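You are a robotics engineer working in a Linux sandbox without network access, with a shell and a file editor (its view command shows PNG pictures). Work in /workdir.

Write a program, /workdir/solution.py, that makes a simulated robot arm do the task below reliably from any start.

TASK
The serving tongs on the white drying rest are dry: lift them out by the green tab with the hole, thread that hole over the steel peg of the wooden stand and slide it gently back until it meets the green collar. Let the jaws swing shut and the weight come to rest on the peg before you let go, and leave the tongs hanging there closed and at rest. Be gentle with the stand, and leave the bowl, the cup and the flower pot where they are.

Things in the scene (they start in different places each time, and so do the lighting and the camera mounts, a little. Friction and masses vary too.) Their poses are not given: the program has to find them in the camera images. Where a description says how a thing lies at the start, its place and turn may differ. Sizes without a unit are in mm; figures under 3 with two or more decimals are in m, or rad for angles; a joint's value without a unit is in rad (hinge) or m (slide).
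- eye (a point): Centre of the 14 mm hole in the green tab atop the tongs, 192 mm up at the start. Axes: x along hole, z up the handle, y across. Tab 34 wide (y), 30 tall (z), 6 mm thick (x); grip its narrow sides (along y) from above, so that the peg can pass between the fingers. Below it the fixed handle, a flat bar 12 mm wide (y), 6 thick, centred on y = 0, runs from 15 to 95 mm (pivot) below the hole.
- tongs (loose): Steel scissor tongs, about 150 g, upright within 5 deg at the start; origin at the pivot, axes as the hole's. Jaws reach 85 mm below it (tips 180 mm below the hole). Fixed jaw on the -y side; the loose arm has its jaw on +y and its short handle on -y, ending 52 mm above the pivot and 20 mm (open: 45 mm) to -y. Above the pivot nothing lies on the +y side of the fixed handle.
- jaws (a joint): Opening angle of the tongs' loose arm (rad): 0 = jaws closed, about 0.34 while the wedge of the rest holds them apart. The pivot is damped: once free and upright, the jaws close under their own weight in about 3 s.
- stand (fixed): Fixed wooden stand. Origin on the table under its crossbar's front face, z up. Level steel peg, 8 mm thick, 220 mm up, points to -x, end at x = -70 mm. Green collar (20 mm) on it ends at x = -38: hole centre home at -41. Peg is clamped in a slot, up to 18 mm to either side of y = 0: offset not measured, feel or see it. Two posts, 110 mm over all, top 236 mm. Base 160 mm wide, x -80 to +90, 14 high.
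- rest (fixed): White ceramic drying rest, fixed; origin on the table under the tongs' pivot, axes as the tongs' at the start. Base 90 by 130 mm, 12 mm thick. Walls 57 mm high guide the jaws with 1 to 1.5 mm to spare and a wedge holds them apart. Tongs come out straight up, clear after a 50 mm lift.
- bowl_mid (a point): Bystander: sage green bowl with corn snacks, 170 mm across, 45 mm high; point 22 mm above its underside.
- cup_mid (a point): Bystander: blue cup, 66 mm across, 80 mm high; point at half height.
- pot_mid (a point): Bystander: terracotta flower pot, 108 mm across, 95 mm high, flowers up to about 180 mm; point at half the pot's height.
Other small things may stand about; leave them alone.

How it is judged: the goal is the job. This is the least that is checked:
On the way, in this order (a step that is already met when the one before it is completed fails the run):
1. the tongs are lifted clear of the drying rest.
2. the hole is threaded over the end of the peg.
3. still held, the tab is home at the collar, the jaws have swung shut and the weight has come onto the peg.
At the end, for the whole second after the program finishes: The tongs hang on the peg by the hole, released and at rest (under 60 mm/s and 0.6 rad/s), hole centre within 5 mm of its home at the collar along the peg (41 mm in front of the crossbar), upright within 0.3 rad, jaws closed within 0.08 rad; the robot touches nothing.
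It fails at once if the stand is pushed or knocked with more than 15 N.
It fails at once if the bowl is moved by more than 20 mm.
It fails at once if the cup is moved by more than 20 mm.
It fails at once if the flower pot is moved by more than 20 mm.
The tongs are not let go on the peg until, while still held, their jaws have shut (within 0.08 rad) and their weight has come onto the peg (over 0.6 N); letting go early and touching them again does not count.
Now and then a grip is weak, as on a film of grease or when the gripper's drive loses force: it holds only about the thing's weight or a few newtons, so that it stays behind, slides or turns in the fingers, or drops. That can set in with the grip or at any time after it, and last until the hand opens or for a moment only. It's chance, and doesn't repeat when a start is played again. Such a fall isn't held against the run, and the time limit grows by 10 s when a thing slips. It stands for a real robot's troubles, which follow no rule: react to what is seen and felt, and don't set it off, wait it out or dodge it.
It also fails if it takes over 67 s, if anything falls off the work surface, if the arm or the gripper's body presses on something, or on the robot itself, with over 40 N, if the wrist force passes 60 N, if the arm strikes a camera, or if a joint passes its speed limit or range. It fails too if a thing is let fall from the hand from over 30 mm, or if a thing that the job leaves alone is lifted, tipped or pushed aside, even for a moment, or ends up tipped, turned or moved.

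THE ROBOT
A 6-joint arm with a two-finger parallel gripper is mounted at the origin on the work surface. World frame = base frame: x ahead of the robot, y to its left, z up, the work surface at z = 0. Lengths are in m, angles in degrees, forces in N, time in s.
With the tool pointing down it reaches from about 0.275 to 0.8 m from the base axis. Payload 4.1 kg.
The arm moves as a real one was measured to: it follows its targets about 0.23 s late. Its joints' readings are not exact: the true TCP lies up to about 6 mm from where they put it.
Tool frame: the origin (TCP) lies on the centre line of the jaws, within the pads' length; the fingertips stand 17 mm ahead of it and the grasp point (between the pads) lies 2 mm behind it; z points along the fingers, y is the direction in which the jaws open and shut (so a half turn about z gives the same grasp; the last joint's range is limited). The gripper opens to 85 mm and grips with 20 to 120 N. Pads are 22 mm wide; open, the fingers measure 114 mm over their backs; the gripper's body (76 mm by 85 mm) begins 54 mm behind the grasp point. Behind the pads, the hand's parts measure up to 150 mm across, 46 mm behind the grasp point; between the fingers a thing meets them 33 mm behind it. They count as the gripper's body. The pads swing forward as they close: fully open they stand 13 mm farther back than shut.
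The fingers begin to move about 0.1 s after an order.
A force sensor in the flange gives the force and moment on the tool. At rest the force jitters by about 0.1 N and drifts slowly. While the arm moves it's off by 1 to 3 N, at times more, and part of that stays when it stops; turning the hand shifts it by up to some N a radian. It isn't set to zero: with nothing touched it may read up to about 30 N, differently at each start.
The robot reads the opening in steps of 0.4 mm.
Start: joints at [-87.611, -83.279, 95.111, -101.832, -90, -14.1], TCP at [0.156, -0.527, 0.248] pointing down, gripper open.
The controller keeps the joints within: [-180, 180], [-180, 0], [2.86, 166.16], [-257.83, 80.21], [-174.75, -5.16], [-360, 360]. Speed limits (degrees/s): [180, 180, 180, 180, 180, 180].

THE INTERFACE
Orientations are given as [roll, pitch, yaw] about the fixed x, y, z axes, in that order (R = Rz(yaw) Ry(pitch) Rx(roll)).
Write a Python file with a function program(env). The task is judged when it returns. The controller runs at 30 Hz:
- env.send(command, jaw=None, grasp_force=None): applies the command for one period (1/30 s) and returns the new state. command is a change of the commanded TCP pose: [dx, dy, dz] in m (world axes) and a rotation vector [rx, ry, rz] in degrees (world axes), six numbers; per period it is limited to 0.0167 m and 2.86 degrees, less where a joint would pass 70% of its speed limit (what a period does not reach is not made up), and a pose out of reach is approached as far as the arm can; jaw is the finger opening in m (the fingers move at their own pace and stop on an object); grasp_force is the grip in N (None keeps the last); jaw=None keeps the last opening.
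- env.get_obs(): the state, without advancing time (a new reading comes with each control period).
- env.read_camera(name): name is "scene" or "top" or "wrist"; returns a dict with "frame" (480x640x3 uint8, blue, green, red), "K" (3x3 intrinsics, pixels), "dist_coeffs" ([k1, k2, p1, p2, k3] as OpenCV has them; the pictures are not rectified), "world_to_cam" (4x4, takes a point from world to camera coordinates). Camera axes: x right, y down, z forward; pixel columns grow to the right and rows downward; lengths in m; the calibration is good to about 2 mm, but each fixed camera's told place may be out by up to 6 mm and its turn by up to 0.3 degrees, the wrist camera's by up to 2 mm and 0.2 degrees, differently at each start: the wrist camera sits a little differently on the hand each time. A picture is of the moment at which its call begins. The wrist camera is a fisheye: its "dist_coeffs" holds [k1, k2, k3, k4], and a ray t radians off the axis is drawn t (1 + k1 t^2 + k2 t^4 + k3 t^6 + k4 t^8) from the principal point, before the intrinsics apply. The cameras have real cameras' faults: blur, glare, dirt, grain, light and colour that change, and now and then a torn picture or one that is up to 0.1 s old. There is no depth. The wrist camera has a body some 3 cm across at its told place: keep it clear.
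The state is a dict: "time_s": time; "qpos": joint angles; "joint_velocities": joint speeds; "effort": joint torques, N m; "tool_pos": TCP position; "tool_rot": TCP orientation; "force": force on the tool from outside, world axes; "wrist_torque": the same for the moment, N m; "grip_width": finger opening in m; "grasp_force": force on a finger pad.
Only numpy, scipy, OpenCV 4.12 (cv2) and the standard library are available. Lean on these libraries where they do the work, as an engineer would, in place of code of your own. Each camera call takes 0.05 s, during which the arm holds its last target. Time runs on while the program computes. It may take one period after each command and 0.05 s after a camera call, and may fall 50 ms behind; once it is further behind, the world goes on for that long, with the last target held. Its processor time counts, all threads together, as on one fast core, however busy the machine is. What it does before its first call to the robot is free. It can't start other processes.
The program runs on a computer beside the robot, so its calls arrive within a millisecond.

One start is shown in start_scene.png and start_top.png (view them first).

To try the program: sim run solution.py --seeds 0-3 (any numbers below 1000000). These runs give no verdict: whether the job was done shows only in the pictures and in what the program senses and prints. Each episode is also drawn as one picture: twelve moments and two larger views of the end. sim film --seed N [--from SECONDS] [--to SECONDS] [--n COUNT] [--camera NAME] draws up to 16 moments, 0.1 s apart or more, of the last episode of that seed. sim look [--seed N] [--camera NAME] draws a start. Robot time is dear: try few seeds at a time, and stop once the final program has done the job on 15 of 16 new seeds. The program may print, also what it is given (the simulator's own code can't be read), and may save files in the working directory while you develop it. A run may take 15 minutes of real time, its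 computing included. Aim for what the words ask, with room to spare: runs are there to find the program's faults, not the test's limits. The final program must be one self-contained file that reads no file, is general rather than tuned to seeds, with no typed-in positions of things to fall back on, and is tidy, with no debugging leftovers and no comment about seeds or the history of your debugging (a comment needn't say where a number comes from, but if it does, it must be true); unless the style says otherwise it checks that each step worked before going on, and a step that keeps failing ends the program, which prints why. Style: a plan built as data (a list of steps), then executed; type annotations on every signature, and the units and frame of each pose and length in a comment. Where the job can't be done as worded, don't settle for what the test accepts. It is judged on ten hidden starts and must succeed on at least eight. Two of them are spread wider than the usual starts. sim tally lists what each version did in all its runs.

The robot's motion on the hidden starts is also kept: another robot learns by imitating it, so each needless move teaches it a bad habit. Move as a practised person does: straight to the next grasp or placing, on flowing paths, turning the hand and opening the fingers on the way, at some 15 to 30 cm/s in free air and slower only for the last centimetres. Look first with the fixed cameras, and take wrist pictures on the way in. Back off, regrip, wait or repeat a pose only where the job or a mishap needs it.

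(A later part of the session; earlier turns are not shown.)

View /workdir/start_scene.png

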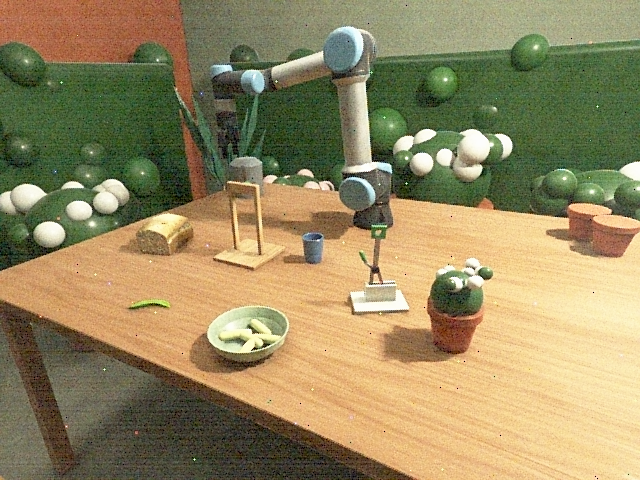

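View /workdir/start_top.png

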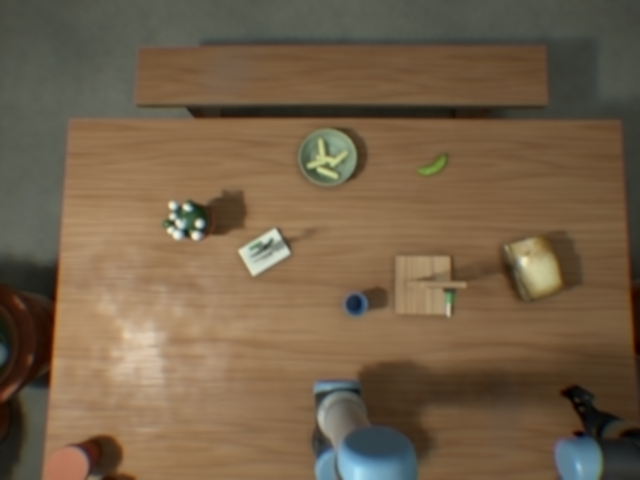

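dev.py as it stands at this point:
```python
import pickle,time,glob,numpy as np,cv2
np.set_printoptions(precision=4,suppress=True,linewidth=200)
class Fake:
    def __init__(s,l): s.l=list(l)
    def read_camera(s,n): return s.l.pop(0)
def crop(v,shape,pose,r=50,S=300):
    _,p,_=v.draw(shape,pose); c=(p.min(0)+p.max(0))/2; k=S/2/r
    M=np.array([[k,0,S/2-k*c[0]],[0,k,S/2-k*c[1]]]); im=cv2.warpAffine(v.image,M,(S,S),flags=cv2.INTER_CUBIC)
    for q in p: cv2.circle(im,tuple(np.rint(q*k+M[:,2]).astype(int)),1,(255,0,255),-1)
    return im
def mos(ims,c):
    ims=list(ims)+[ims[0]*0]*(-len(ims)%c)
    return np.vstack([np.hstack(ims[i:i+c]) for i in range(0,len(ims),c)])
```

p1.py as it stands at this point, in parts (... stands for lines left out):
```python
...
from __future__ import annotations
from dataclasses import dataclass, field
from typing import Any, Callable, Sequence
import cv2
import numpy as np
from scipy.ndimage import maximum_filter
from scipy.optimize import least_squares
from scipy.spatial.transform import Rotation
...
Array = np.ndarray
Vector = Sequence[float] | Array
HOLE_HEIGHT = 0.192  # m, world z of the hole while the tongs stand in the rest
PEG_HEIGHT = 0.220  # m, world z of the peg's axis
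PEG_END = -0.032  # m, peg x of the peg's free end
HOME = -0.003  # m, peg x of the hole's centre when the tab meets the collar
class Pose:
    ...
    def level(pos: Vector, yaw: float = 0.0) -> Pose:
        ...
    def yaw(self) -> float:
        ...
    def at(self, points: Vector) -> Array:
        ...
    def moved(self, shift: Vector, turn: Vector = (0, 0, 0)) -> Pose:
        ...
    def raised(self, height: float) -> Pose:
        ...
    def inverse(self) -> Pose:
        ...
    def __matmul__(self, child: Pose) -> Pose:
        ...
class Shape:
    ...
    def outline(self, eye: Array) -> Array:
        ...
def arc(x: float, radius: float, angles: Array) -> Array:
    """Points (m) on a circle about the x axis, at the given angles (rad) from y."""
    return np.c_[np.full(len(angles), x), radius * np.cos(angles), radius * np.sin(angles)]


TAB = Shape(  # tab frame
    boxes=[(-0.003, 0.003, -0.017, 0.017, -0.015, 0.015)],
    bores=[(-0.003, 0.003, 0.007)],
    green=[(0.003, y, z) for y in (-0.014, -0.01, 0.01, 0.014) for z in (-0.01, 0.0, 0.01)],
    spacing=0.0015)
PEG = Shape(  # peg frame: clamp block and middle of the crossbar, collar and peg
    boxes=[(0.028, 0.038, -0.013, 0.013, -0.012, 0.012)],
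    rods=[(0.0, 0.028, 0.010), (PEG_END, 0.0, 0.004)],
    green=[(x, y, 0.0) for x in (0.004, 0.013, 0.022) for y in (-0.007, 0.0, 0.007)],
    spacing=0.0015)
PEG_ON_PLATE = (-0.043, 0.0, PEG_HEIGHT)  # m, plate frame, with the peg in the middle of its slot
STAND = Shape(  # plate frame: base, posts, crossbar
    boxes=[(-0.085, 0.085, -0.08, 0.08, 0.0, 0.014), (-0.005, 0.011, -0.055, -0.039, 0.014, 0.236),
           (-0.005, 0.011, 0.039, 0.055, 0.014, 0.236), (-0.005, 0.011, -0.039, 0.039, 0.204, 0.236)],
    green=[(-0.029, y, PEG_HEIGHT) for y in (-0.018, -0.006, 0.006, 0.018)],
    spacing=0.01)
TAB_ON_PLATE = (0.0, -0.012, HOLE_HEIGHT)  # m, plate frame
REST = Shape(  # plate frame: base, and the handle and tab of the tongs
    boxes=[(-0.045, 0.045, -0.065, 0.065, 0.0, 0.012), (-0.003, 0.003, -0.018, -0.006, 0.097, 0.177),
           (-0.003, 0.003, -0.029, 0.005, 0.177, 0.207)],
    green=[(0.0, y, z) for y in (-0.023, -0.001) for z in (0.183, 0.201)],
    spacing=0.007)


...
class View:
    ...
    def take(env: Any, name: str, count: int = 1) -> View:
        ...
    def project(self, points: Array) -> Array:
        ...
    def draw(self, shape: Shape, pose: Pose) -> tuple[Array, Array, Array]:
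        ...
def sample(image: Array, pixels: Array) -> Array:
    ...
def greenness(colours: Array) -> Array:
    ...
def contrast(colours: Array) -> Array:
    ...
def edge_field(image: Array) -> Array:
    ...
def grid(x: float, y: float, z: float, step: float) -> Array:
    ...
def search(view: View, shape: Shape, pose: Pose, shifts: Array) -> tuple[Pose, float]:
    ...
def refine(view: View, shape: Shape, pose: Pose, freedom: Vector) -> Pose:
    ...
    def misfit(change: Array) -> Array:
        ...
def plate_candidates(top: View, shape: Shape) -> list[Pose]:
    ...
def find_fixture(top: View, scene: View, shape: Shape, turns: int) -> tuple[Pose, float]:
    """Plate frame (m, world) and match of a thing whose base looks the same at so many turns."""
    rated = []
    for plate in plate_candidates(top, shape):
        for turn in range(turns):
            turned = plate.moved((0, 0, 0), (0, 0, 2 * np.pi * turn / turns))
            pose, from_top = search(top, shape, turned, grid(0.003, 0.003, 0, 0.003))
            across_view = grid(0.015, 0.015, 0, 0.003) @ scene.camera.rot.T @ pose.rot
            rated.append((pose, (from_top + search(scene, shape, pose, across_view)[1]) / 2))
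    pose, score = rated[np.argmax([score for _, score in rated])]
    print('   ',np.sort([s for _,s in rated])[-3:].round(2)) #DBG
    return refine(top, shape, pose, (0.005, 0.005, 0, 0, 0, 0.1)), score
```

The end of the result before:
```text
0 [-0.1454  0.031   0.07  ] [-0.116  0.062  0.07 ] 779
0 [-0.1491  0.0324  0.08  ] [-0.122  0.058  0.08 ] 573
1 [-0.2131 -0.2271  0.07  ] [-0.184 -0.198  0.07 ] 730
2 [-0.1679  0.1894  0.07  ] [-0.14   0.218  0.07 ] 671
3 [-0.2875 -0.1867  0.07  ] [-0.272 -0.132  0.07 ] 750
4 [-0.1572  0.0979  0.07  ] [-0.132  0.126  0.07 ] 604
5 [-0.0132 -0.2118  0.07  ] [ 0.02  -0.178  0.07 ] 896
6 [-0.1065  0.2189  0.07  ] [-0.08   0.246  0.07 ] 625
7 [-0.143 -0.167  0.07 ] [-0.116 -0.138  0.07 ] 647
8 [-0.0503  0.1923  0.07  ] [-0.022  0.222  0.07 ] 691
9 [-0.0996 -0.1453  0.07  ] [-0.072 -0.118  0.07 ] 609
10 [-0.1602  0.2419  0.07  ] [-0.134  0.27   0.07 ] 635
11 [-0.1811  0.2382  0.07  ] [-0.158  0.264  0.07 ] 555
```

```bash
cd /workdir; python3 - <<'E'
s=open('p1.py').read()
s=s.replace("    print('   ',np.sort([s for _,s in rated])[-3:].round(2)) #DBG\n","")
s=s.replace("TAB_ON_PLATE = (0.0, -0.012,","TAB_ON_PLATE = (0.0, -0.007,")
s=s.replace("-0.018, -0.006, 0.097, 0.177","-0.0145, -0.0025, 0.097, 0.177").replace("-0.029, 0.005, 0.177","-0.024, 0.010, 0.177").replace("(-0.023, -0.001)","(-0.018, 0.004)")
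s=s.replace("clamp block and middle of the crossbar, collar and peg","clamp block, collar and peg")
open('p1.py','w').write(s)
E
cat > p2.py <<'E'

# ---------------------------------------------------------------- motion

PERIOD = 1 / 30  # s
LAG = 0.23  # s by which the arm trails its target
FAST = 0.28  # m/s in free air
ACCELERATION = 0.7  # m/s^2
TURN_RATE = 1.0  # rad/s
HAND_IN_TOOL = np.diag([1.0, -1.0, -1.0])


class Arm:
    """Moves the hand frame along rounded paths whose waypoints may change on the way."""

    def __init__(self, env: Any) -> None:
        self.env = env
        self.target = self.hand  # m, world: the commanded hand frame
        self.velocity = np.zeros(3)  # m/s, world, of the target
        self.sent_at = self.time

    @property
    def time(self) -> float:
        return self.env.get_obs()["time_s"]

    @property
    def hand(self) -> Pose:
        """Measured hand frame (m, world)."""
        state = self.env.get_obs()
        tool = Rotation.from_euler("xyz", state["tool_rot"], degrees=True).as_matrix()
        return Pose(np.array(state["tool_pos"]), tool @ HAND_IN_TOOL)

    @property
    def force(self) -> Array:
        """Force on the hand (N, world), with the sensor's unknown offset."""
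        return np.array(self.env.get_obs()["force"])

    @property
    def opening(self) -> float:
        """Gap between the pads (m)."""
        return self.env.get_obs()["grip_width"]

    def send(self, shift: Vector = (0, 0, 0), turn: Vector = (0, 0, 0), **fingers: float) -> None:
        """Shift (m, world) and turn (rotation vector, rad, world) the target over one period."""
        self.env.send([*shift, *np.degrees(turn)], **fingers)
        self.target = Pose(self.target.pos + shift, Rotation.from_rotvec(turn).as_matrix() @ self.target.rot)
        self.sent_at = self.time

    def move(self, goal: Callable[[], Pose], speed: float = FAST, blend: float = 0.0,
             watch: Callable[[], None] | None = None, every: float = 0.25) -> None:
        """Steer the target to goal() (m, world) at speed (m/s), calling watch every so many s.

        With a blend (m), return that far short of the goal, still moving, to flow into the next move.
        """
        watched_at = self.time
        while True:
            pose = goal()
            gap = pose.pos - self.target.pos
            turn = Rotation.from_matrix(pose.rot @ self.target.rot.T).as_rotvec()
            distance, angle = np.linalg.norm(gap), np.linalg.norm(turn)
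            if distance < blend or (distance < 2e-4 and angle < 2e-3):
                break
            span = PERIOD + min(self.time - self.sent_at, 0.05)  # s, makes up for a camera call
            wanted = min(speed, np.sqrt(1.2 * ACCELERATION * distance), 7 * distance)
            self.velocity += limited(gap * wanted / (distance + 1e-9) - self.velocity, ACCELERATION * span)
            share = min(1.0, 1.3 * span * max(np.linalg.norm(self.velocity), 0.01) / (distance + 1e-3))
            self.send(limited(self.velocity * span, 0.015), limited(turn * share, TURN_RATE * PERIOD))
            if watch and self.time - watched_at >= every:
                watch()
                watched_at = self.time
        if not blend:
            self.velocity = np.zeros(3)

    def settle(self, within: float = 3e-4) -> bool:
        """Let the arm catch up with its target to within so many m; False if it does not."""
        self.velocity = np.zeros(3)
        for _ in range(20):
            if np.linalg.norm(self.hand.pos - self.target.pos) < within:
                return True
            self.send()
        return False

    def mean_force(self, periods: int) -> Array:
        """Hold still and average the force (N, world)."""
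        readings = []
        for _ in range(periods):
            self.send()
            readings.append(self.force)
        return np.mean(readings, 0)

    def set_fingers(self, opening: float, force: float) -> None:
        """Drive the fingers to an opening (m) with a force (N) and wait until they stop."""
        self.send(jaw=opening, grasp_force=force)
        seen = []
        while len(seen) < 7 or (np.ptp(seen[-3:]) > 2e-4 and len(seen) < 45):
            self.send()
            seen.append(self.opening)

    def feel(self, travel: Array, speed: float, zero: Array, limit: float) -> bool:
        """Creep by travel (m, world) at speed (m/s); stop, and return True, at limit N of resistance over zero."""
        length = np.linalg.norm(travel)
        count = max(1, round(length / speed / PERIOD))
        pushes = [0.0, 0.0]
        for period in range(count + round(LAG / PERIOD)):
            self.send(travel / count * (period < count))
            pushes.append((zero - self.force) @ travel / length)
            if np.mean(pushes[-3:]) > limit or pushes[-1] > limit + 1.5:
                self.send(travel * ((self.hand.pos - self.target.pos) @ travel) / length ** 2)
                return True
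        return False


def limited(vector: Array, length: float) -> Array:
    """The vector, shortened to the given length if it is longer."""
    return vector * min(1.0, length / (np.linalg.norm(vector) + 1e-12))

E
cat > x3.py <<'E'
def program(env):
    arm=Arm(env)
    top,sc=View.take(env,'top',3),View.take(env,'scene',3)
    s,a=find_fixture(top,sc,STAND,4);r,b=find_fixture(top,sc,REST,2)
    peg,c=search(top,PEG,s.moved(PEG_ON_PLATE),grid(0,0.02,0,0.001))
    tab=tab0=r.moved(TAB_ON_PLATE)
    def look(sh,p,n):
        v=View.take(env,'wrist');q,c=search(v,sh,p,grid(.02,.02,0,.0015));q=refine(v,sh,q,(.003,.003,0,0,0,.02))
        print(n,round(arm.time,2),round(c,2),(q.pos*1e3).round(1),np.degrees(q.yaw).round(1),(arm.hand.inverse().at(q.pos)*1e3).round(1))
        return q if c>.3 else p
    def wt():
        nonlocal tab; tab=look(TAB,tab,'tab')
    def wp():
        nonlocal peg; peg=look(PEG,peg,'peg')
    arm.send(jaw=.06)
    h=arm.target; via=Pose.level([*(h.pos+.35*(tab.pos-h.pos))[:2],.3],h.yaw+.35*(tab.yaw-h.yaw))
    arm.move(lambda:via,blend=.05)
    arm.move(lambda:tab.raised(.1),blend=.05)
    arm.move(lambda:tab.raised(.045),.15,.015,wt,.1)
    arm.move(lambda:tab,.08,0,wt,.15); arm.settle()
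    print('grip',arm.time,arm.force)
    arm.set_fingers(0.0,40);print('gripped',arm.time,arm.force,arm.opening); wt()
    hold=arm.hand.inverse()@tab
    peg=Pose(peg.pos+tab.pos-tab0.pos,peg.rot)
    up=arm.target.raised(.105)
    arm.move(lambda:up,.15,.03)
    at=lambda x,z: (lambda: peg.moved((x,0,z))@hold.inverse())
    print('carry',arm.time)
    arm.move(at(-.07,.075),blend=.04)
    arm.move(at(-.044,.06),.12,.012,wp,.1)
    arm.move(at(-.042,0),.12,0,wp,.1);arm.settle();wp();arm.move(at(-.04,0));arm.settle()
    look(TAB,arm.hand@hold,'held')
    z=arm.mean_force(5);print('thread',arm.time)
    X=peg.rot[:,0]
    print(arm.feel(X*.012,.006,z,2),arm.time)
    arm.move(at(-.008,0),.03);arm.settle();z=arm.mean_force(5)
    print(arm.feel(X*.010,.003,z,1.5),arm.time,peg.inverse().at((arm.hand@hold).pos))
    arm.mean_force(15);print(arm.mean_force(5)-z)
    arm.send(-X*.0007);arm.mean_force(15);z=arm.mean_force(5);wp()
    print('down',arm.time)
    print(arm.feel(np.array([0,0,-.007]),.003,z,1.3),arm.time,peg.inverse().at((arm.hand@hold).pos))
    arm.mean_force(15);print(arm.mean_force(5)-z)
    arm.set_fingers(.06,40);print('open',arm.time)
    up=arm.target.raised(.07);arm.move(lambda:up,.15)
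    for i in range(10): View.take(env,'wrist');View.take(env,'scene');arm.send()
E
cat > rec.py <<'E'

import pickle as _pk
_prog=program
class _Rec:
    def __init__(s,e): s.e=e;s.log=[];s.cams=[]
    def get_obs(s): return s.e.get_obs()
    def send(s,c,**k):
        k=_hook(s,k) if '_hook' in globals() else k
        o=s.e.send(c,**k);s.log.append((c,k,o));return o
    def read_camera(s,n):
        o=s.e.get_obs();c=s.e.read_camera(n);s.cams.append((n,o,c));return c
def program(env):
    r=_Rec(env);k=int(abs(env.get_obs()['force'][0])*1e6);print('id',k)
    try: _prog(r)
    finally: _pk.dump((r.log,r.cams),open('d/r%d.pkl'%k,'wb'))
E
cat p1.py p2.py x3.py rec.py > run.py; sim run run.py --seeds 0-1
cat > lg.py <<'E'
import sys;from dev import *
L,C=pickle.load(open(f'd/r{sys.argv[1]}.pkl','rb'));cmd=L[0][2]['tool_pos'].copy()
for i,(c,k,o) in enumerate(L):
    cmd+=c[:3]
    if float(sys.argv[2])<o['time_s']<float(sys.argv[3]) and i%int(sys.argv[4])==0: print(round(o['time_s'],2),(o['tool_pos']*1e3).round(2),((cmd-o['tool_pos'])*1e3).round(2),o['force'].round(2),o['wrist_torque'].round(3),round(o['grip_width']*1e3,1),round(o['grasp_force'],1))
E
```

```text
seed 0: ran (23.02 s, 0.44 s of it while the program computed)
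  peaks (forces smoothed over 0.04 s; joint_speed as a share of its limit): {'wrist_N': 4.48, 'joint_speed': 0.22}
  printed:
    id 3247962
    tab 4.26 0.19 [647.  257.5 192. ] 0.6 [  43.7   71.1 -100.1]
    tab 4.44 0.43 [622.  237.4 192. ] 0.6 [  6.2  22.8 -91.3]
    tab 4.72 0.63 [621.2 236.6 192. ] -2.6 [ -1.4   4.1 -59.9]
    tab 4.94 0.76 [621.4 236.7 192. ] -1.9 [ -1.3   1.2 -40.2]
    tab 5.16 0.84 [621.1 236.6 192. ] -1.7 [ -1.    0.4 -22.5]
    tab 5.38 0.33 [620.9 236.5 192. ] -1.8 [-0.7 -0.  -7.8]
    tab 5.59 0.36 [619.4 236.3 192. ] -2.4 [-1.7 -0.3 -1.9]
    tab 5.81 0.41 [619.7 236.5 192. ] -2.0 [-0.7  0.  -0.4]
    grip 5.975 [-8.47049311  0.46524844 -9.75898801]
    gripped 6.3417 [-8.61185337 -2.00973275 -7.70916364] 0.033575
    tab 6.39 0.57 [619.8 235.  192. ] -0.9 [ 0.  -1.  -0.2]
    carry 6.925
    peg 8.47 0.16 [518.9 -96.5 220. ] -16.7 [ 60.8 -49.8 -76.2]
    peg 8.66 0.27 [519.  -96.7 220. ] -16.0 [ 62.9 -20.6 -72.6]
    peg 8.84 0.03 [500.1 -76.8 220. ] -19.6 [ 32.2   8.2 -62.8]
    peg 8.99 0.38 [518.4 -97.  220. ] -16.7 [ 51.6  -0.7 -49. ]
    peg 9.18 0.34 [518.8 -96.7 220. ] -17.2 [ 48.1   1.3 -28.6]
    peg 9.36 0.34 [518.5 -96.2 220. ] -16.6 [ 44.2   1.1 -11.5]
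    peg 9.54 0.37 [518.  -96.1 220. ] -16.7 [42.1  0.4 -3.5]
    peg 9.86 0.36 [518.2 -96.3 220. ] -16.2 [42.2 -0.2 -0.4]
    held 10.41 0.75 [479.6 -84.9 219.9] -16.6 [ 0.  -0.8 -0.2]
    thread 10.575
    False 12.8083
    True 15.3417 [-5.72301167e-03  8.35272960e-06 -2.26293007e-04]
    [-0.0980934  -0.30767418 -0.20064439]
    peg 16.76 0.44 [507.8 -94.4 220. ] -17.0 [-4.  -2.1 -0.1]
    down 16.7583
    True 18.2917 [ 0.00403024  0.00113553 -0.00392798]
    [-0.18781497 -0.11286539  2.21887408]
    open 19.3583
seed 1: ran (21.23 s, 0.57 s of it while the program computed)
  peaks (forces smoothed over 0.04 s; joint_speed as a share of its limit): {'wrist_N': 5.4, 'joint_speed': 0.21}
  printed:
    id 797108
    tab 2.94 0.22 [ 445.6 -113.8  192. ] 10.5 [ 27.3  39.3 -98.9]
    tab 3.09 0.42 [ 447.4 -117.4  192. ] 10.5 [ 13.4  14.6 -93.4]
    tab 3.24 0.63 [ 453.2 -115.1  192. ] 9.4 [  9.4   4.3 -79.8]
    tab 3.46 0.84 [ 453.5 -115.   192. ] 9.4 [  5.   -0.  -56.5]
    tab 3.67 0.81 [ 453.3 -115.4  192. ] 9.6 [  2.9  -0.8 -37.8]
    tab 3.89 0.81 [ 453.1 -115.7  192. ] 9.3 [  1.2  -0.8 -20.3]
    tab 4.11 0.81 [ 452.8 -116.   192. ] 9.3 [ 0.  -0.6 -6.8]
    grip 4.5417 [ 2.56363776  3.91680652 -2.65661818]
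    gripped 4.9083 [ 3.5000745  -0.45149797 -0.7673634 ] 0.033575
    tab 4.96 0.83 [ 452.8 -115.2  192. ] 9.1 [-0.1  1.3 -0.5]
    carry 5.4917
    peg 7.08 0.52 [519.5 270.4 220. ] 14.3 [ 85.5  54.9 -76. ]
    peg 7.26 0.53 [520.2 269.8 220. ] 15.7 [ 74.4  28.2 -72.6]
    peg 7.44 0.75 [520.3 268.5 220. ] 16.3 [ 58.8  11.6 -66.3]
    peg 7.62 0.7 [519.3 267.8 220. ] 15.9 [ 46.3   3.  -53.7]
    peg 7.81 0.77 [520. 268. 220.] 16.0 [ 43.4   1.  -34.4]
    peg 7.99 0.79 [519.7 267.5 220. ] 16.9 [ 42.1   0.7 -15. ]
    peg 8.18 0.82 [519.3 267.3 220. ] 16.9 [41.5  0.8 -4.5]
    peg 8.53 0.82 [519.4 267.4 220. ] 16.7 [41.8  1.2 -0.7]
    held 9.04 0.78 [480.6 255.8 219.9] 17.7 [-0.2  1.4 -0.5]
    thread 9.2083
    False 11.4417
    True 14.2083 [-5.04693526e-03  3.23186289e-05 -2.43236750e-04]
    [-0.39909726 -0.11335944 -0.79644773]
    peg 15.62 0.5 [517.3 266.8 220. ] 16.1 [ 3.6  1.4 -0.4]
    down 15.625
    True 16.425 [-3.60105345e-03 -9.13612902e-05 -1.68716764e-03]
    [-0.58572702 -0.09794886  2.1315938 ]
    open 17.4917
seed 0 drawn, picture: /workdir/pics/film_17_0.png
seed 1 drawn, picture: /workdir/pics/film_17_1.png
2 run
```

View /workdir/pics/film_17_1.png

```bash
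cd /workdir; python3 lg.py 797108 4.5 5.6 2; echo; python3 lg.py 797108 13.7 17.8 2; echo; python3 lg.py 3247962 14.9 15.8 2; python3 lg.py 3247962 17.7 19.6 2
cat > fr.py <<'E'
import sys;from dev import *
ims=[]
for a in sys.argv[1:]:
    k,n,ts=a.split(':');L,C=pickle.load(open(f'd/r{k}.pkl','rb'));C=[c for c in C if c[0]==n]
    for t in ts.split(','):
        _,o,c=min(C,key=lambda c:abs(c[1]['time_s']-float(t)));im=cv2.resize(c['frame'][120:360,220:460] if n=='wrist' else c['frame'][100:420,170:490],(400,400),interpolation=cv2.INTER_CUBIC)
        cv2.putText(im,'%.2f'%o['time_s'],(5,20),0,.7,(255,0,0),2);ims.append(im)
cv2.imwrite('z.png',mos(ims,4))
E
python3 fr.py 797108:wrist:4.9,9,15.6,19 3247962:wrist:5.8,6.35,10.4,16.7 3247962:wrist:21 3247962:scene:21 797108:scene:20
```

View /workdir/z.png

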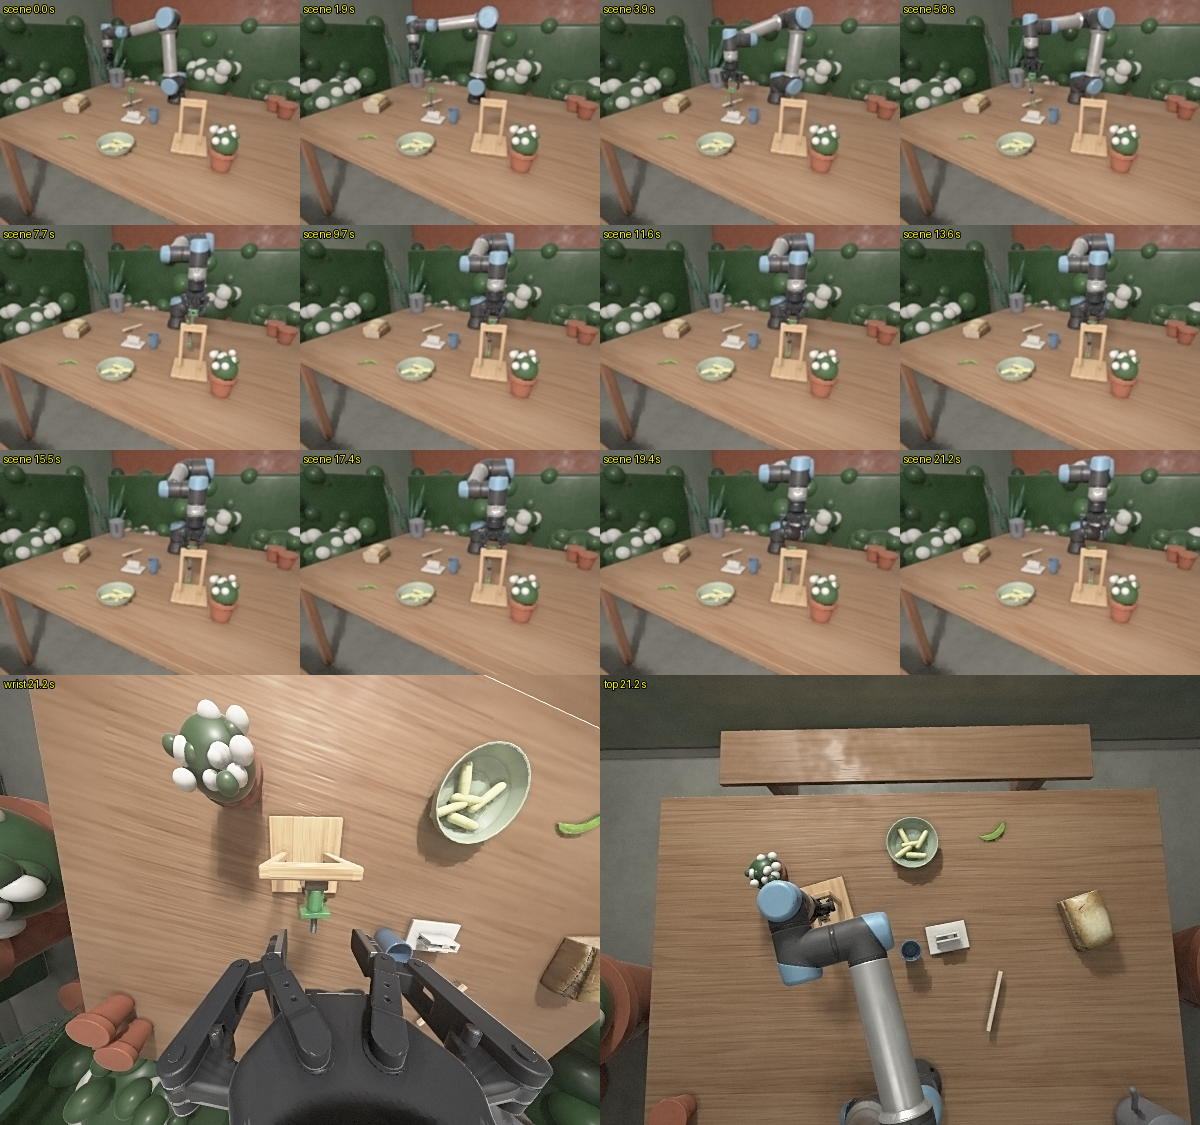

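```text
4.51 [ 452.89 -115.88  192.51] [-0.   -0.02 -0.36] [ 2.65  3.86 -2.59] [0.026 0.009 0.068] 60.0 0.0
4.58 [ 452.88 -115.88  192.35] [ 0.01 -0.02 -0.2 ] [ 2.97  3.94 -2.52] [0.022 0.009 0.074] 60.0 0.0
4.64 [ 452.89 -115.91  192.28] [ 0.    0.01 -0.13] [ 2.64  3.86 -2.42] [0.039 0.011 0.064] 60.0 0.0
4.71 [ 452.89 -115.9   192.24] [ 0.   -0.   -0.08] [ 2.67  3.66 -2.68] [0.031 0.015 0.069] 51.7 0.0
4.78 [ 452.89 -115.92  192.21] [ 0.    0.02 -0.06] [ 2.6   4.08 -2.43] [0.023 0.005 0.076] 41.9 0.0
4.84 [ 453.05 -116.27  192.45] [-0.16  0.36 -0.3 ] [ 3.51 -1.24  0.1 ] [-1.949 -0.293  0.066] 33.6 39.7
4.91 [ 453.06 -116.48  192.53] [-0.17  0.58 -0.37] [ 3.5  -0.45 -0.77] [-1.686 -0.29   0.058] 33.6 39.6
5.03 [ 453.05 -116.51  192.57] [-0.16  0.61  7.17] [ 3.65 -0.65 -1.79] [-1.722 -0.307  0.065] 33.6 39.6
5.09 [ 452.87 -116.43  193.51] [ 0.02  0.53 14.01] [ 3.41 -0.72 -4.78] [-1.851 -0.307  0.069] 33.6 40.1
5.16 [ 452.84 -116.4   196.43] [ 0.05  0.5  21.09] [ 3.49 -0.79 -4.92] [-1.706 -0.285  0.064] 33.6 39.9
5.22 [ 452.89 -116.4   201.46] [ 0.    0.5  26.05] [ 3.77  0.98 -5.18] [-1.512 -0.241  0.07 ] 33.6 39.9
5.29 [ 452.97 -116.38  208.26] [-0.08  0.48 29.25] [ 2.85  0.25 -5.11] [-1.236 -0.203  0.065] 33.6 39.8
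5.36 [ 453.08 -116.36  216.32] [-0.18  0.45 31.2 ] [ 3.3   0.74 -4.83] [-0.931 -0.144  0.063] 33.6 39.8
5.42 [ 453.13 -116.32  225.12] [-0.24  0.42 32.39] [ 2.97  2.03 -5.51] [-0.68  -0.105  0.073] 33.6 39.8
5.49 [ 453.21 -116.29  234.46] [-0.32  0.38 33.05] [ 3.32  3.51 -4.22] [-0.121 -0.016  0.073] 33.6 39.8
5.56 [ 453.23 -116.13  244.01] [-0.37  2.35 32.52] [ 4.03  3.82 -3.78] [0.026 0.01  0.074] 33.6 40.0

13.74 [513.86 264.33 220.39] [0.7  0.22 0.12] [ 2.35  4.87 -3.7 ] [0.045 0.012 0.085] 33.6 40.0
13.81 [514.05 264.39 220.39] [0.71 0.22 0.12] [ 2.37  4.89 -4.14] [0.06  0.014 0.076] 33.6 40.0
13.88 [514.22 264.45 220.38] [0.73 0.21 0.13] [ 2.37  4.97 -4.  ] [0.043 0.022 0.08 ] 33.6 40.0
13.94 [514.42 264.5  220.39] [0.72 0.22 0.13] [ 2.13  5.07 -4.34] [0.061 0.018 0.093] 33.6 40.0
14.01 [514.61 264.57 220.38] [0.72 0.22 0.14] [ 2.24  4.97 -4.19] [0.054 0.019 0.092] 33.6 40.0
14.07 [514.81 264.61 220.39] [0.71 0.23 0.13] [ 2.03  5.2  -3.92] [0.035 0.055 0.082] 33.6 40.0
14.14 [514.91 264.66 220.37] [0.8  0.23 0.15] [-0.11  4.39 -3.63] [-0.106  0.523  0.077] 33.6 40.1
14.21 [514.96 264.69 220.29] [-0.01 -0.02  0.23] [-1.61  3.88 -3.27] [-0.253  0.976  0.057] 33.6 40.1
14.28 [514.99 264.71 220.25] [-0.03 -0.04  0.27] [-2.1   3.87 -3.34] [-0.298  1.075  0.056] 33.6 40.1
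14.34 [514.95 264.69 220.26] [ 0.01 -0.02  0.26] [-1.09  4.17 -3.66] [-0.198  0.789  0.052] 33.6 40.1
14.41 [514.9  264.66 220.28] [0.05 0.   0.24] [-0.09  4.49 -4.3 ] [-0.114  0.533  0.055] 33.6 40.0
14.47 [514.88 264.65 220.3 ] [0.08 0.02 0.22] [ 0.61  4.73 -4.46] [-0.047  0.382  0.07 ] 33.6 40.0
14.54 [514.87 264.64 220.31] [0.09 0.03 0.2 ] [ 1.02  4.88 -4.14] [-0.028  0.294  0.088] 33.6 40.0
14.61 [514.86 264.64 220.34] [0.09 0.03 0.18] [ 1.04  4.89 -4.15] [0.    0.243 0.09 ] 33.6 40.0
14.68 [514.84 264.63 220.33] [0.12 0.04 0.18] [ 1.43  4.9  -4.45] [-0.     0.214  0.08 ] 33.6 40.0
14.74 [514.83 264.64 220.34] [0.13 0.03 0.18] [ 1.27  4.83 -4.01] [0.015 0.187 0.08 ] 33.6 40.0
14.81 [514.84 264.64 220.36] [0.12 0.03 0.15] [ 1.53  4.85 -4.34] [0.02  0.175 0.076] 33.6 40.0
14.88 [514.83 264.63 220.35] [0.13 0.04 0.16] [ 1.58  4.97 -4.26] [0.008 0.164 0.081] 33.6 40.0
14.94 [514.83 264.63 220.35] [-0.55 -0.16  0.17] [ 1.49  5.06 -4.24] [0.026 0.139 0.076] 33.6 40.0
15.01 [514.75 264.6  220.39] [-0.46 -0.13  0.12] [ 2.19  4.73 -4.02] [0.059 0.005 0.07 ] 33.6 40.0
15.07 [514.57 264.54 220.39] [-0.29 -0.07  0.12] [ 2.31  5.02 -4.11] [0.047 0.02  0.081] 33.6 40.0
15.14 [514.44 264.5  220.38] [-0.15 -0.04  0.14] [ 2.16  4.66 -3.93] [0.047 0.005 0.071] 33.6 40.0
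15.21 [514.35 264.49 220.4 ] [-0.07 -0.02  0.11] [ 2.05  4.62 -4.13] [0.051 0.012 0.077] 33.6 40.0
15.28 [514.3  264.45 220.38] [-0.01  0.01  0.13] [ 1.98  4.94 -4.24] [0.048 0.015 0.078] 33.6 40.0
15.34 [514.28 264.45 220.4 ] [0.01 0.02 0.12] [ 2.3   4.78 -4.34] [0.043 0.025 0.082] 33.6 40.0
15.41 [514.24 264.45 220.38] [0.04 0.02 0.14] [ 2.23  4.7  -4.2 ] [0.055 0.005 0.075] 33.6 40.0
15.47 [514.24 264.44 220.39] [0.05 0.03 0.13] [ 2.19  4.68 -4.17] [0.036 0.016 0.075] 33.6 40.0
15.54 [514.23 264.45 220.39] [0.06 0.02 0.12] [ 2.28  4.72 -4.17] [0.056 0.009 0.077] 33.6 40.0
15.66 [514.23 264.45 220.4 ] [0.06 0.02 0.02] [ 2.26  4.78 -4.13] [0.043 0.014 0.084] 33.6 40.0
15.72 [514.24 264.43 220.39] [ 0.05  0.04 -0.17] [ 2.24  4.6  -4.14] [0.048 0.023 0.075] 33.6 40.0
15.79 [514.23 264.44 220.34] [ 0.06  0.03 -0.32] [ 2.26  4.75 -4.2 ] [0.044 0.009 0.073] 33.6 40.0
15.86 [514.21 264.44 220.21] [ 0.07  0.03 -0.4 ] [ 1.86  4.87 -4.2 ] [0.041 0.026 0.08 ] 33.6 40.0
15.93 [514.22 264.44 220.09] [ 0.07  0.03 -0.47] [ 1.92  5.01 -4.34] [0.048 0.029 0.075] 33.6 40.0
15.99 [514.22 264.42 219.92] [ 0.07  0.04 -0.5 ] [ 1.98  4.58 -4.16] [0.051 0.016 0.081] 33.6 40.0
16.06 [514.22 264.45 219.74] [ 0.07  0.01 -0.52] [ 1.9   4.46 -4.23] [0.041 0.011 0.085] 33.6 40.0
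16.12 [514.22 264.43 219.56] [ 0.06  0.03 -0.55] [ 1.83  4.59 -4.04] [0.04  0.008 0.079] 33.6 40.0
16.19 [514.21 264.45 219.37] [ 0.07  0.02 -0.55] [ 1.95  4.54 -3.91] [0.046 0.008 0.075] 33.6 40.0
16.26 [514.23 264.42 219.17] [ 0.06  0.04 -0.55] [ 1.94  4.7  -3.79] [0.049 0.005 0.083] 33.6 40.0
16.32 [514.24 264.42 219.  ] [ 0.05  0.05 -0.58] [ 1.94  4.8  -2.83] [0.033 0.058 0.07 ] 33.6 40.1
16.39 [514.26 264.45 218.88] [ 0.03  0.02 -0.66] [ 1.47  4.67 -1.64] [0.023 0.126 0.078] 33.6 40.2
16.46 [514.29 264.48 218.81] [-0.   -0.01  0.05] [ 1.16  4.39 -0.41] [0.02  0.199 0.081] 33.6 40.2
16.52 [514.32 264.48 218.82] [-0.03 -0.01  0.04] [ 1.28  4.56 -0.83] [0.017 0.177 0.087] 33.6 40.2
16.59 [514.31 264.46 218.86] [-0.02  0.01 -0.  ] [ 1.48  4.6  -1.18] [0.034 0.127 0.079] 33.6 40.2
16.66 [514.28 264.46 218.88] [ 0.    0.01 -0.02] [ 1.61  4.81 -1.55] [0.041 0.097 0.078] 33.6 40.2
16.73 [514.3  264.46 218.9 ] [-0.01  0.01 -0.04] [ 1.48  4.77 -1.62] [0.044 0.09  0.081] 33.6 40.2
16.79 [514.28 264.46 218.88] [ 0.01  0.01 -0.02] [ 1.57  4.77 -1.75] [0.041 0.071 0.074] 33.6 40.2
16.86 [514.27 264.47 218.9 ] [ 0.01 -0.   -0.04] [ 1.65  4.76 -1.92] [0.055 0.055 0.08 ] 33.6 40.2
16.93 [514.28 264.46 218.9 ] [ 0.    0.01 -0.03] [ 1.61  4.75 -2.01] [0.048 0.063 0.082] 33.6 40.2
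16.99 [514.28 264.47 218.91] [ 0.01 -0.   -0.05] [ 1.73  4.68 -2.04] [0.06  0.057 0.072] 33.6 40.2
17.06 [514.28 264.47 218.89] [ 0.01 -0.   -0.02] [ 1.64  4.59 -1.73] [0.055 0.064 0.083] 33.6 40.2
17.12 [514.27 264.46 218.9 ] [ 0.02  0.01 -0.04] [ 1.63  4.88 -1.85] [0.057 0.064 0.082] 33.6 40.2
17.19 [514.28 264.47 218.9 ] [ 0.01 -0.   -0.04] [ 1.64  4.83 -2.05] [0.045 0.055 0.083] 33.6 40.2
17.26 [514.26 264.45 218.85] [0.03 0.01 0.02] [ 1.71  4.54 -2.31] [0.036 0.016 0.078] 41.9 0.0
17.32 [514.28 264.44 218.86] [ 0.    0.03 -0.  ] [ 1.74  4.76 -2.32] [0.046 0.023 0.076] 51.7 0.0
17.39 [514.27 264.46 218.89] [ 0.02  0.01 -0.03] [ 1.97  4.58 -2.3 ] [0.048 0.01  0.087] 59.6 0.0
17.46 [514.28 264.44 218.88] [ 0.01  0.03 -0.02] [ 1.91  4.64 -2.24] [0.033 0.016 0.074] 60.0 0.0
17.52 [514.28 264.46 218.86] [0.01 0.01 0.78] [ 2.    4.64 -2.18] [0.04  0.017 0.078] 60.0 0.0
17.59 [514.26 264.45 218.94] [0.03 0.02 4.59] [ 2.    4.85 -2.48] [0.044 0.014 0.068] 60.0 0.0
17.66 [514.21 264.45 219.62] [ 0.07  0.02 10.91] [ 1.66  4.79 -3.13] [0.043 0.02  0.08 ] 60.0 0.0
17.73 [514.21 264.42 221.68] [ 0.07  0.05 18.51] [ 2.6   6.02 -3.26] [0.039 0.002 0.09 ] 60.0 0.0
17.79 [514.23 264.45 225.82] [ 0.06  0.02 24.38] [ 2.62  5.   -3.38] [0.046 0.007 0.085] 60.0 0.0

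14.94 [512.05 -93.54 220.04] [ 0.73 -0.22  0.21] [ -7.33   2.7  -11.9 ] [0.032 0.297 0.08 ] 33.2 39.7
15.01 [512.25 -93.58 220.07] [ 0.72 -0.23  0.18] [ -7.49   2.94 -11.83] [0.038 0.278 0.071] 33.2 39.7
15.07 [512.45 -93.64 220.07] [ 0.71 -0.23  0.18] [ -7.35   2.88 -11.66] [0.026 0.287 0.069] 33.2 39.7
15.14 [512.64 -93.7  220.07] [ 0.71 -0.23  0.19] [ -7.68   3.03 -11.84] [0.02  0.284 0.068] 33.2 39.7
15.21 [512.83 -93.76 220.07] [ 0.71 -0.22  0.19] [ -7.53   2.72 -11.69] [0.03  0.294 0.073] 33.2 39.7
15.28 [512.96 -93.79 220.06] [ 0.78 -0.25  0.19] [ -9.18   3.24 -11.32] [0.158 0.772 0.065] 33.2 39.8
15.34 [513.03 -93.81 220.  ] [-0.05 -0.01  0.25] [-11.36   3.81 -11.03] [0.286 1.27  0.048] 33.2 39.8
15.41 [513.03 -93.8  219.93] [-0.05 -0.02  0.32] [-11.68   3.8  -10.76] [0.321 1.386 0.044] 33.2 39.8
15.47 [513.   -93.81 219.96] [-0.02 -0.01  0.29] [-10.38   3.41 -11.72] [0.22  1.031 0.04 ] 33.2 39.8
15.54 [512.95 -93.78 219.96] [ 0.02 -0.04  0.29] [ -9.19   3.   -12.1 ] [0.114 0.723 0.061] 33.2 39.7
15.61 [512.94 -93.79 220.01] [ 0.04 -0.03  0.25] [ -8.55   2.84 -12.07] [0.073 0.56  0.065] 33.2 39.7
15.68 [512.91 -93.79 220.02] [ 0.06 -0.03  0.23] [ -7.74   2.81 -11.88] [0.079 0.455 0.064] 33.2 39.7
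15.74 [512.91 -93.78 220.04] [ 0.07 -0.04  0.21] [ -7.56   2.84 -11.91] [0.052 0.408 0.058] 33.2 39.7
17.73 [512.23 -93.58 217.84] [ 0.08 -0.04 -0.49] [ -7.61   2.75 -12.21] [0.015 0.297 0.078] 33.2 39.7
17.79 [512.24 -93.58 217.65] [ 0.07 -0.04 -0.5 ] [ -7.45   2.73 -11.97] [0.02  0.286 0.078] 33.2 39.7
17.86 [512.24 -93.57 217.45] [ 0.07 -0.05 -0.5 ] [ -7.26   3.1  -12.16] [0.025 0.285 0.084] 33.2 39.7
17.93 [512.24 -93.59 217.28] [ 0.06 -0.03 -0.53] [ -7.25   3.01 -11.93] [0.023 0.288 0.066] 33.2 39.7
17.99 [512.24 -93.56 217.04] [ 0.06 -0.07 -0.49] [ -7.15   2.98 -11.68] [0.038 0.273 0.073] 33.2 39.7
18.06 [512.24 -93.58 216.84] [ 0.06 -0.04 -0.49] [ -6.94   2.84 -11.77] [0.037 0.28  0.071] 33.2 39.7
18.12 [512.24 -93.59 216.67] [ 0.07 -0.03 -0.52] [ -6.95   3.02 -11.63] [0.026 0.268 0.074] 33.2 39.7
18.19 [512.24 -93.59 216.46] [ 0.07 -0.03 -0.5 ] [ -7.21   2.75 -11.08] [0.027 0.298 0.076] 33.2 39.7
18.26 [512.26 -93.59 216.33] [ 0.04 -0.04 -0.58] [-7.61  2.98 -9.42] [0.078 0.406 0.075] 33.2 39.8
18.32 [512.29 -93.61 216.25] [ 0.01 -0.01  0.11] [-7.76  2.93 -7.96] [0.097 0.48  0.071] 33.2 39.9
18.39 [512.32 -93.63 216.26] [-0.01  0.    0.09] [-7.92  2.83 -8.23] [0.086 0.496 0.08 ] 33.2 40.0
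18.46 [512.31 -93.61 216.31] [-0.01 -0.01  0.05] [-7.74  2.89 -8.78] [0.071 0.455 0.071] 33.2 40.0
18.52 [512.32 -93.61 216.33] [-0.01 -0.01  0.03] [-7.56  2.8  -8.92] [0.062 0.412 0.061] 33.2 39.9
18.59 [512.3  -93.62 216.33] [ 0.   -0.    0.03] [-7.49  2.86 -9.12] [0.073 0.393 0.064] 33.2 39.9
18.66 [512.3  -93.6  216.32] [ 0.   -0.02  0.03] [-7.26  2.84 -9.7 ] [0.068 0.381 0.071] 33.2 39.9
18.73 [512.29 -93.62 216.33] [ 0.01 -0.    0.03] [-7.43  2.93 -9.52] [0.062 0.369 0.067] 33.2 39.9
18.79 [512.3  -93.62 216.35] [-0.   -0.01  0.01] [-7.29  2.72 -9.59] [0.067 0.367 0.06 ] 33.2 39.9
18.86 [512.31 -93.61 216.36] [-0.   -0.01  0.  ] [-7.36  2.95 -9.5 ] [0.064 0.364 0.064] 33.2 39.9
18.93 [512.3  -93.61 216.35] [ 0.   -0.01  0.  ] [-7.43  2.79 -9.6 ] [0.062 0.365 0.077] 33.2 39.9
18.99 [512.31 -93.61 216.36] [-0.   -0.01 -0.  ] [-7.38  2.7  -9.65] [0.056 0.354 0.077] 33.2 39.9
19.06 [512.3  -93.61 216.35] [ 0.01 -0.01  0.  ] [-7.47  2.75 -9.43] [0.069 0.361 0.069] 33.2 39.9
19.12 [512.31 -93.59 216.32] [-0.01 -0.03  0.03] [-6.98  2.52 -9.72] [0.017 0.278 0.072] 41.5 0.0
19.19 [512.32 -93.62 216.36] [-0.02 -0.    0.  ] [-7.03  2.78 -9.9 ] [0.012 0.286 0.069] 51.4 0.0
19.26 [512.32 -93.62 216.33] [-0.01 -0.    0.03] [-7.04  2.82 -9.92] [0.019 0.266 0.076] 59.6 0.0
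19.32 [512.32 -93.6  216.35] [-0.01 -0.02  0.01] [ -6.95   2.89 -10.06] [0.015 0.271 0.075] 60.0 0.0
19.39 [512.31 -93.61 216.34] [-0.01 -0.02  0.8 ] [-6.96  2.88 -9.83] [0.024 0.268 0.073] 60.0 0.0
19.46 [512.31 -93.62 216.42] [-0.   -0.01  4.61] [ -7.07   2.82 -10.03] [0.008 0.269 0.078] 60.0 0.0
19.52 [512.26 -93.59 217.07] [ 0.05 -0.04 10.95] [ -6.76   2.59 -10.41] [0.025 0.256 0.073] 60.0 0.0
19.59 [512.23 -93.61 219.17] [ 0.07 -0.02 18.52] [ -6.81   3.5  -10.94] [0.045 0.266 0.072] 60.0 0.0
```

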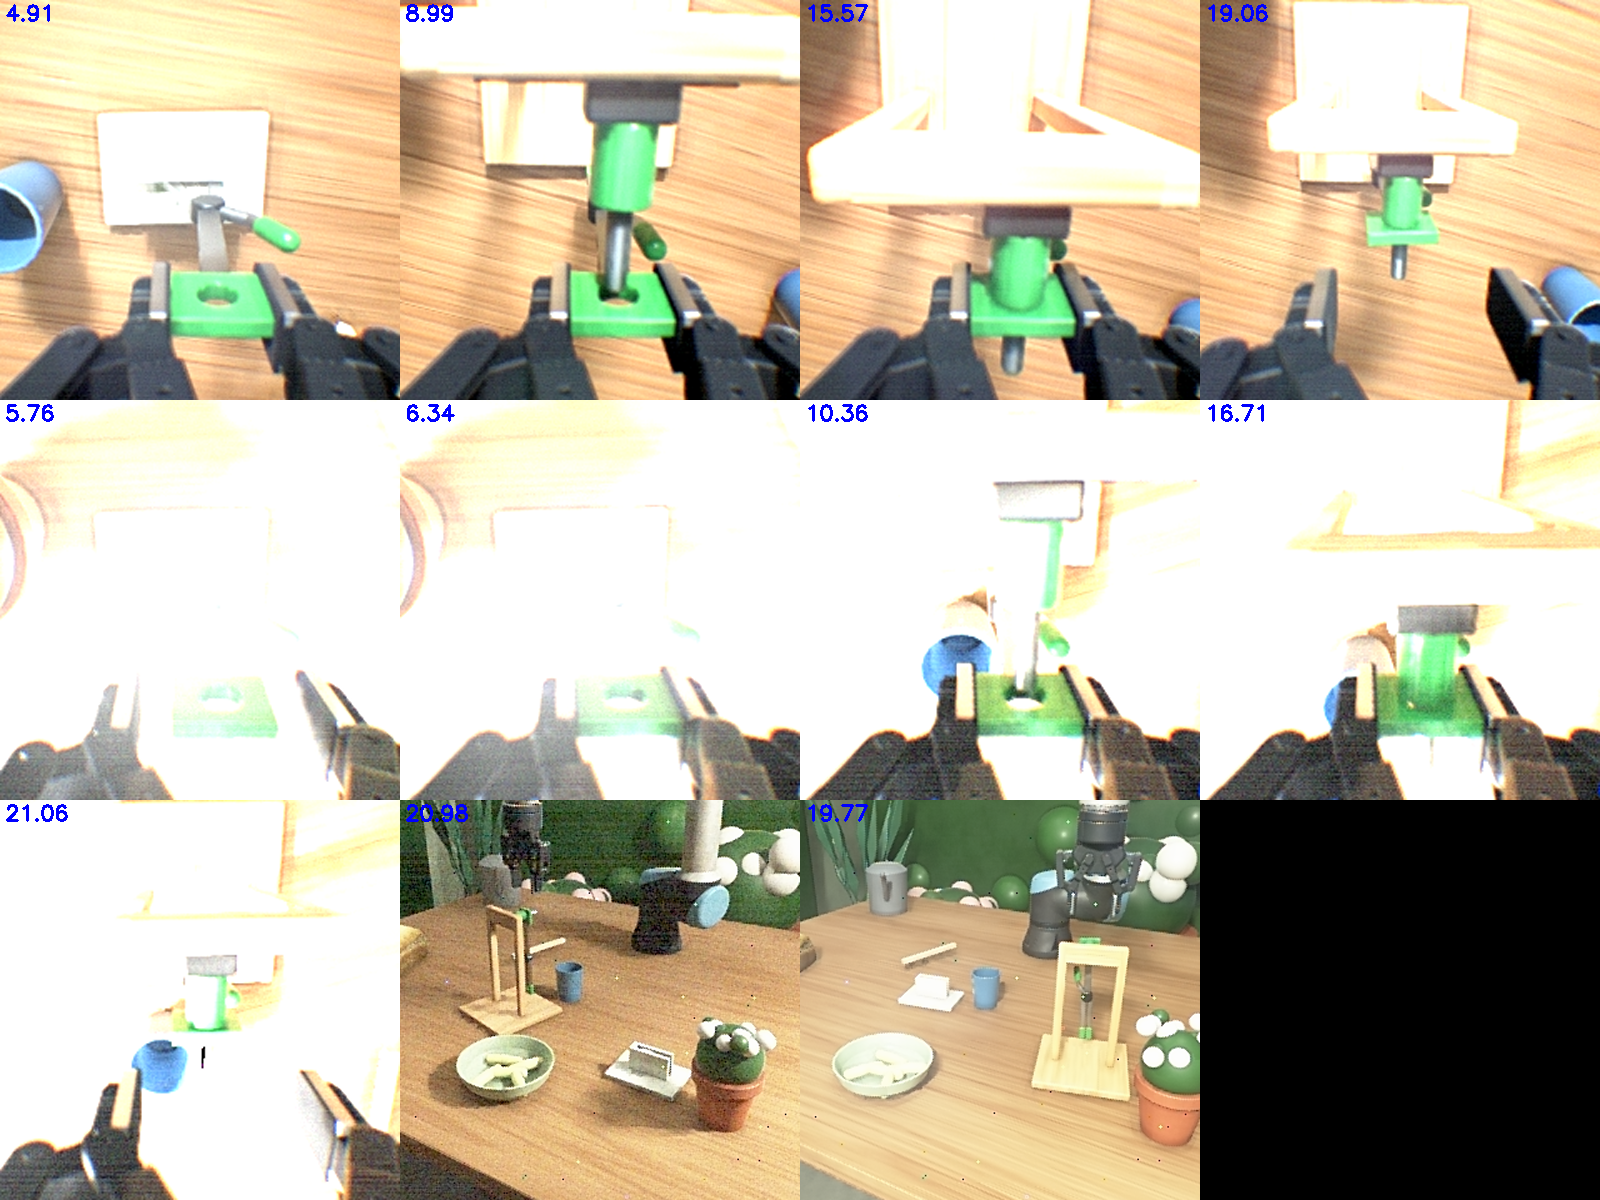

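```bash
cd /workdir; cat > t4.py <<'E'
from p1 import *
from dev import *
def hand(o): return Pose(o['tool_pos'],Rotation.from_euler('xyz',o['tool_rot'],degrees=True).as_matrix()@np.diag([1.,-1,-1]))
ims=[]
for k,hy,ts in((797108,.0013,(4.9,7.1,7.8,8.1,9,15.6)),(3247962,-.001,(6.35,8.6,9.3,9.8,10.4,16.7))):
    L,C=pickle.load(open(f'd/r{k}.pkl','rb'))
    for t in ts:
        _,o,c=min([c for c in C if c[0]=='wrist'],key=lambda c:abs(c[1]['time_s']-t));v=View.take(Fake([c]),'wrist');tab=hand(o).moved((0,hy,0))
        A,R=np.meshgrid(np.arange(0,1,.01/3),np.linspace(.07,.02,300))
        im=sample(v.image,v.project(tab.at(np.dstack([0*A,-R*np.sin(A),R*np.cos(A)-.095]))))
        g=greenness(im)[100:160].mean(0)>.5;print(t,A[0][g].max() if g.any() else None)
        im[::6,::30]=0;im[::60,::6]=0;ims.append(im)
    for n,o,c in C[-20:]:
        if n=='scene':
            v=View.take(Fake([c]),n);Y,Z=np.meshgrid(np.arange(-.03,.03,.001),np.arange(-.2,-.14,.001))
            g=greenness(sample(v.image,v.project(tab.at(np.dstack([0*Y,Y,Z])))));print(round(o['time_s'],2),round((g*Y).sum()/g.sum()*1e3,1),end=' | ')
    print()
cv2.imwrite('z.png',mos(ims,6))
E
python3 t4.py
```

View /workdir/z.png

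```text
4.9 0.9966666666666667
7.1 0.9966666666666667
7.8 0.6766666666666667
8.1 0.67
9 0.6533333333333333
15.6 0.63
18.57 -1.0 | 18.71 -11.1 | 18.84 -9.1 | 18.98 3.2 | 19.11 10.0 | 19.24 4.3 | 19.38 -8.0 | 19.51 -11.1 | 19.64 -2.2 | 19.77 8.3 | 
6.35 0.9966666666666667
8.6 0.5033333333333334
9.3 0.6066666666666667
9.8 0.6566666666666667
10.4 0.65
16.7 0.6366666666666667
20.44 3.8 | 20.57 3.2 | 20.71 3.8 | 20.84 10.3 | 20.98 9.1 | 21.11 4.1 | 21.24 2.2 | 21.38 3.6 | 21.51 11.4 | 21.64 10.3 |
```

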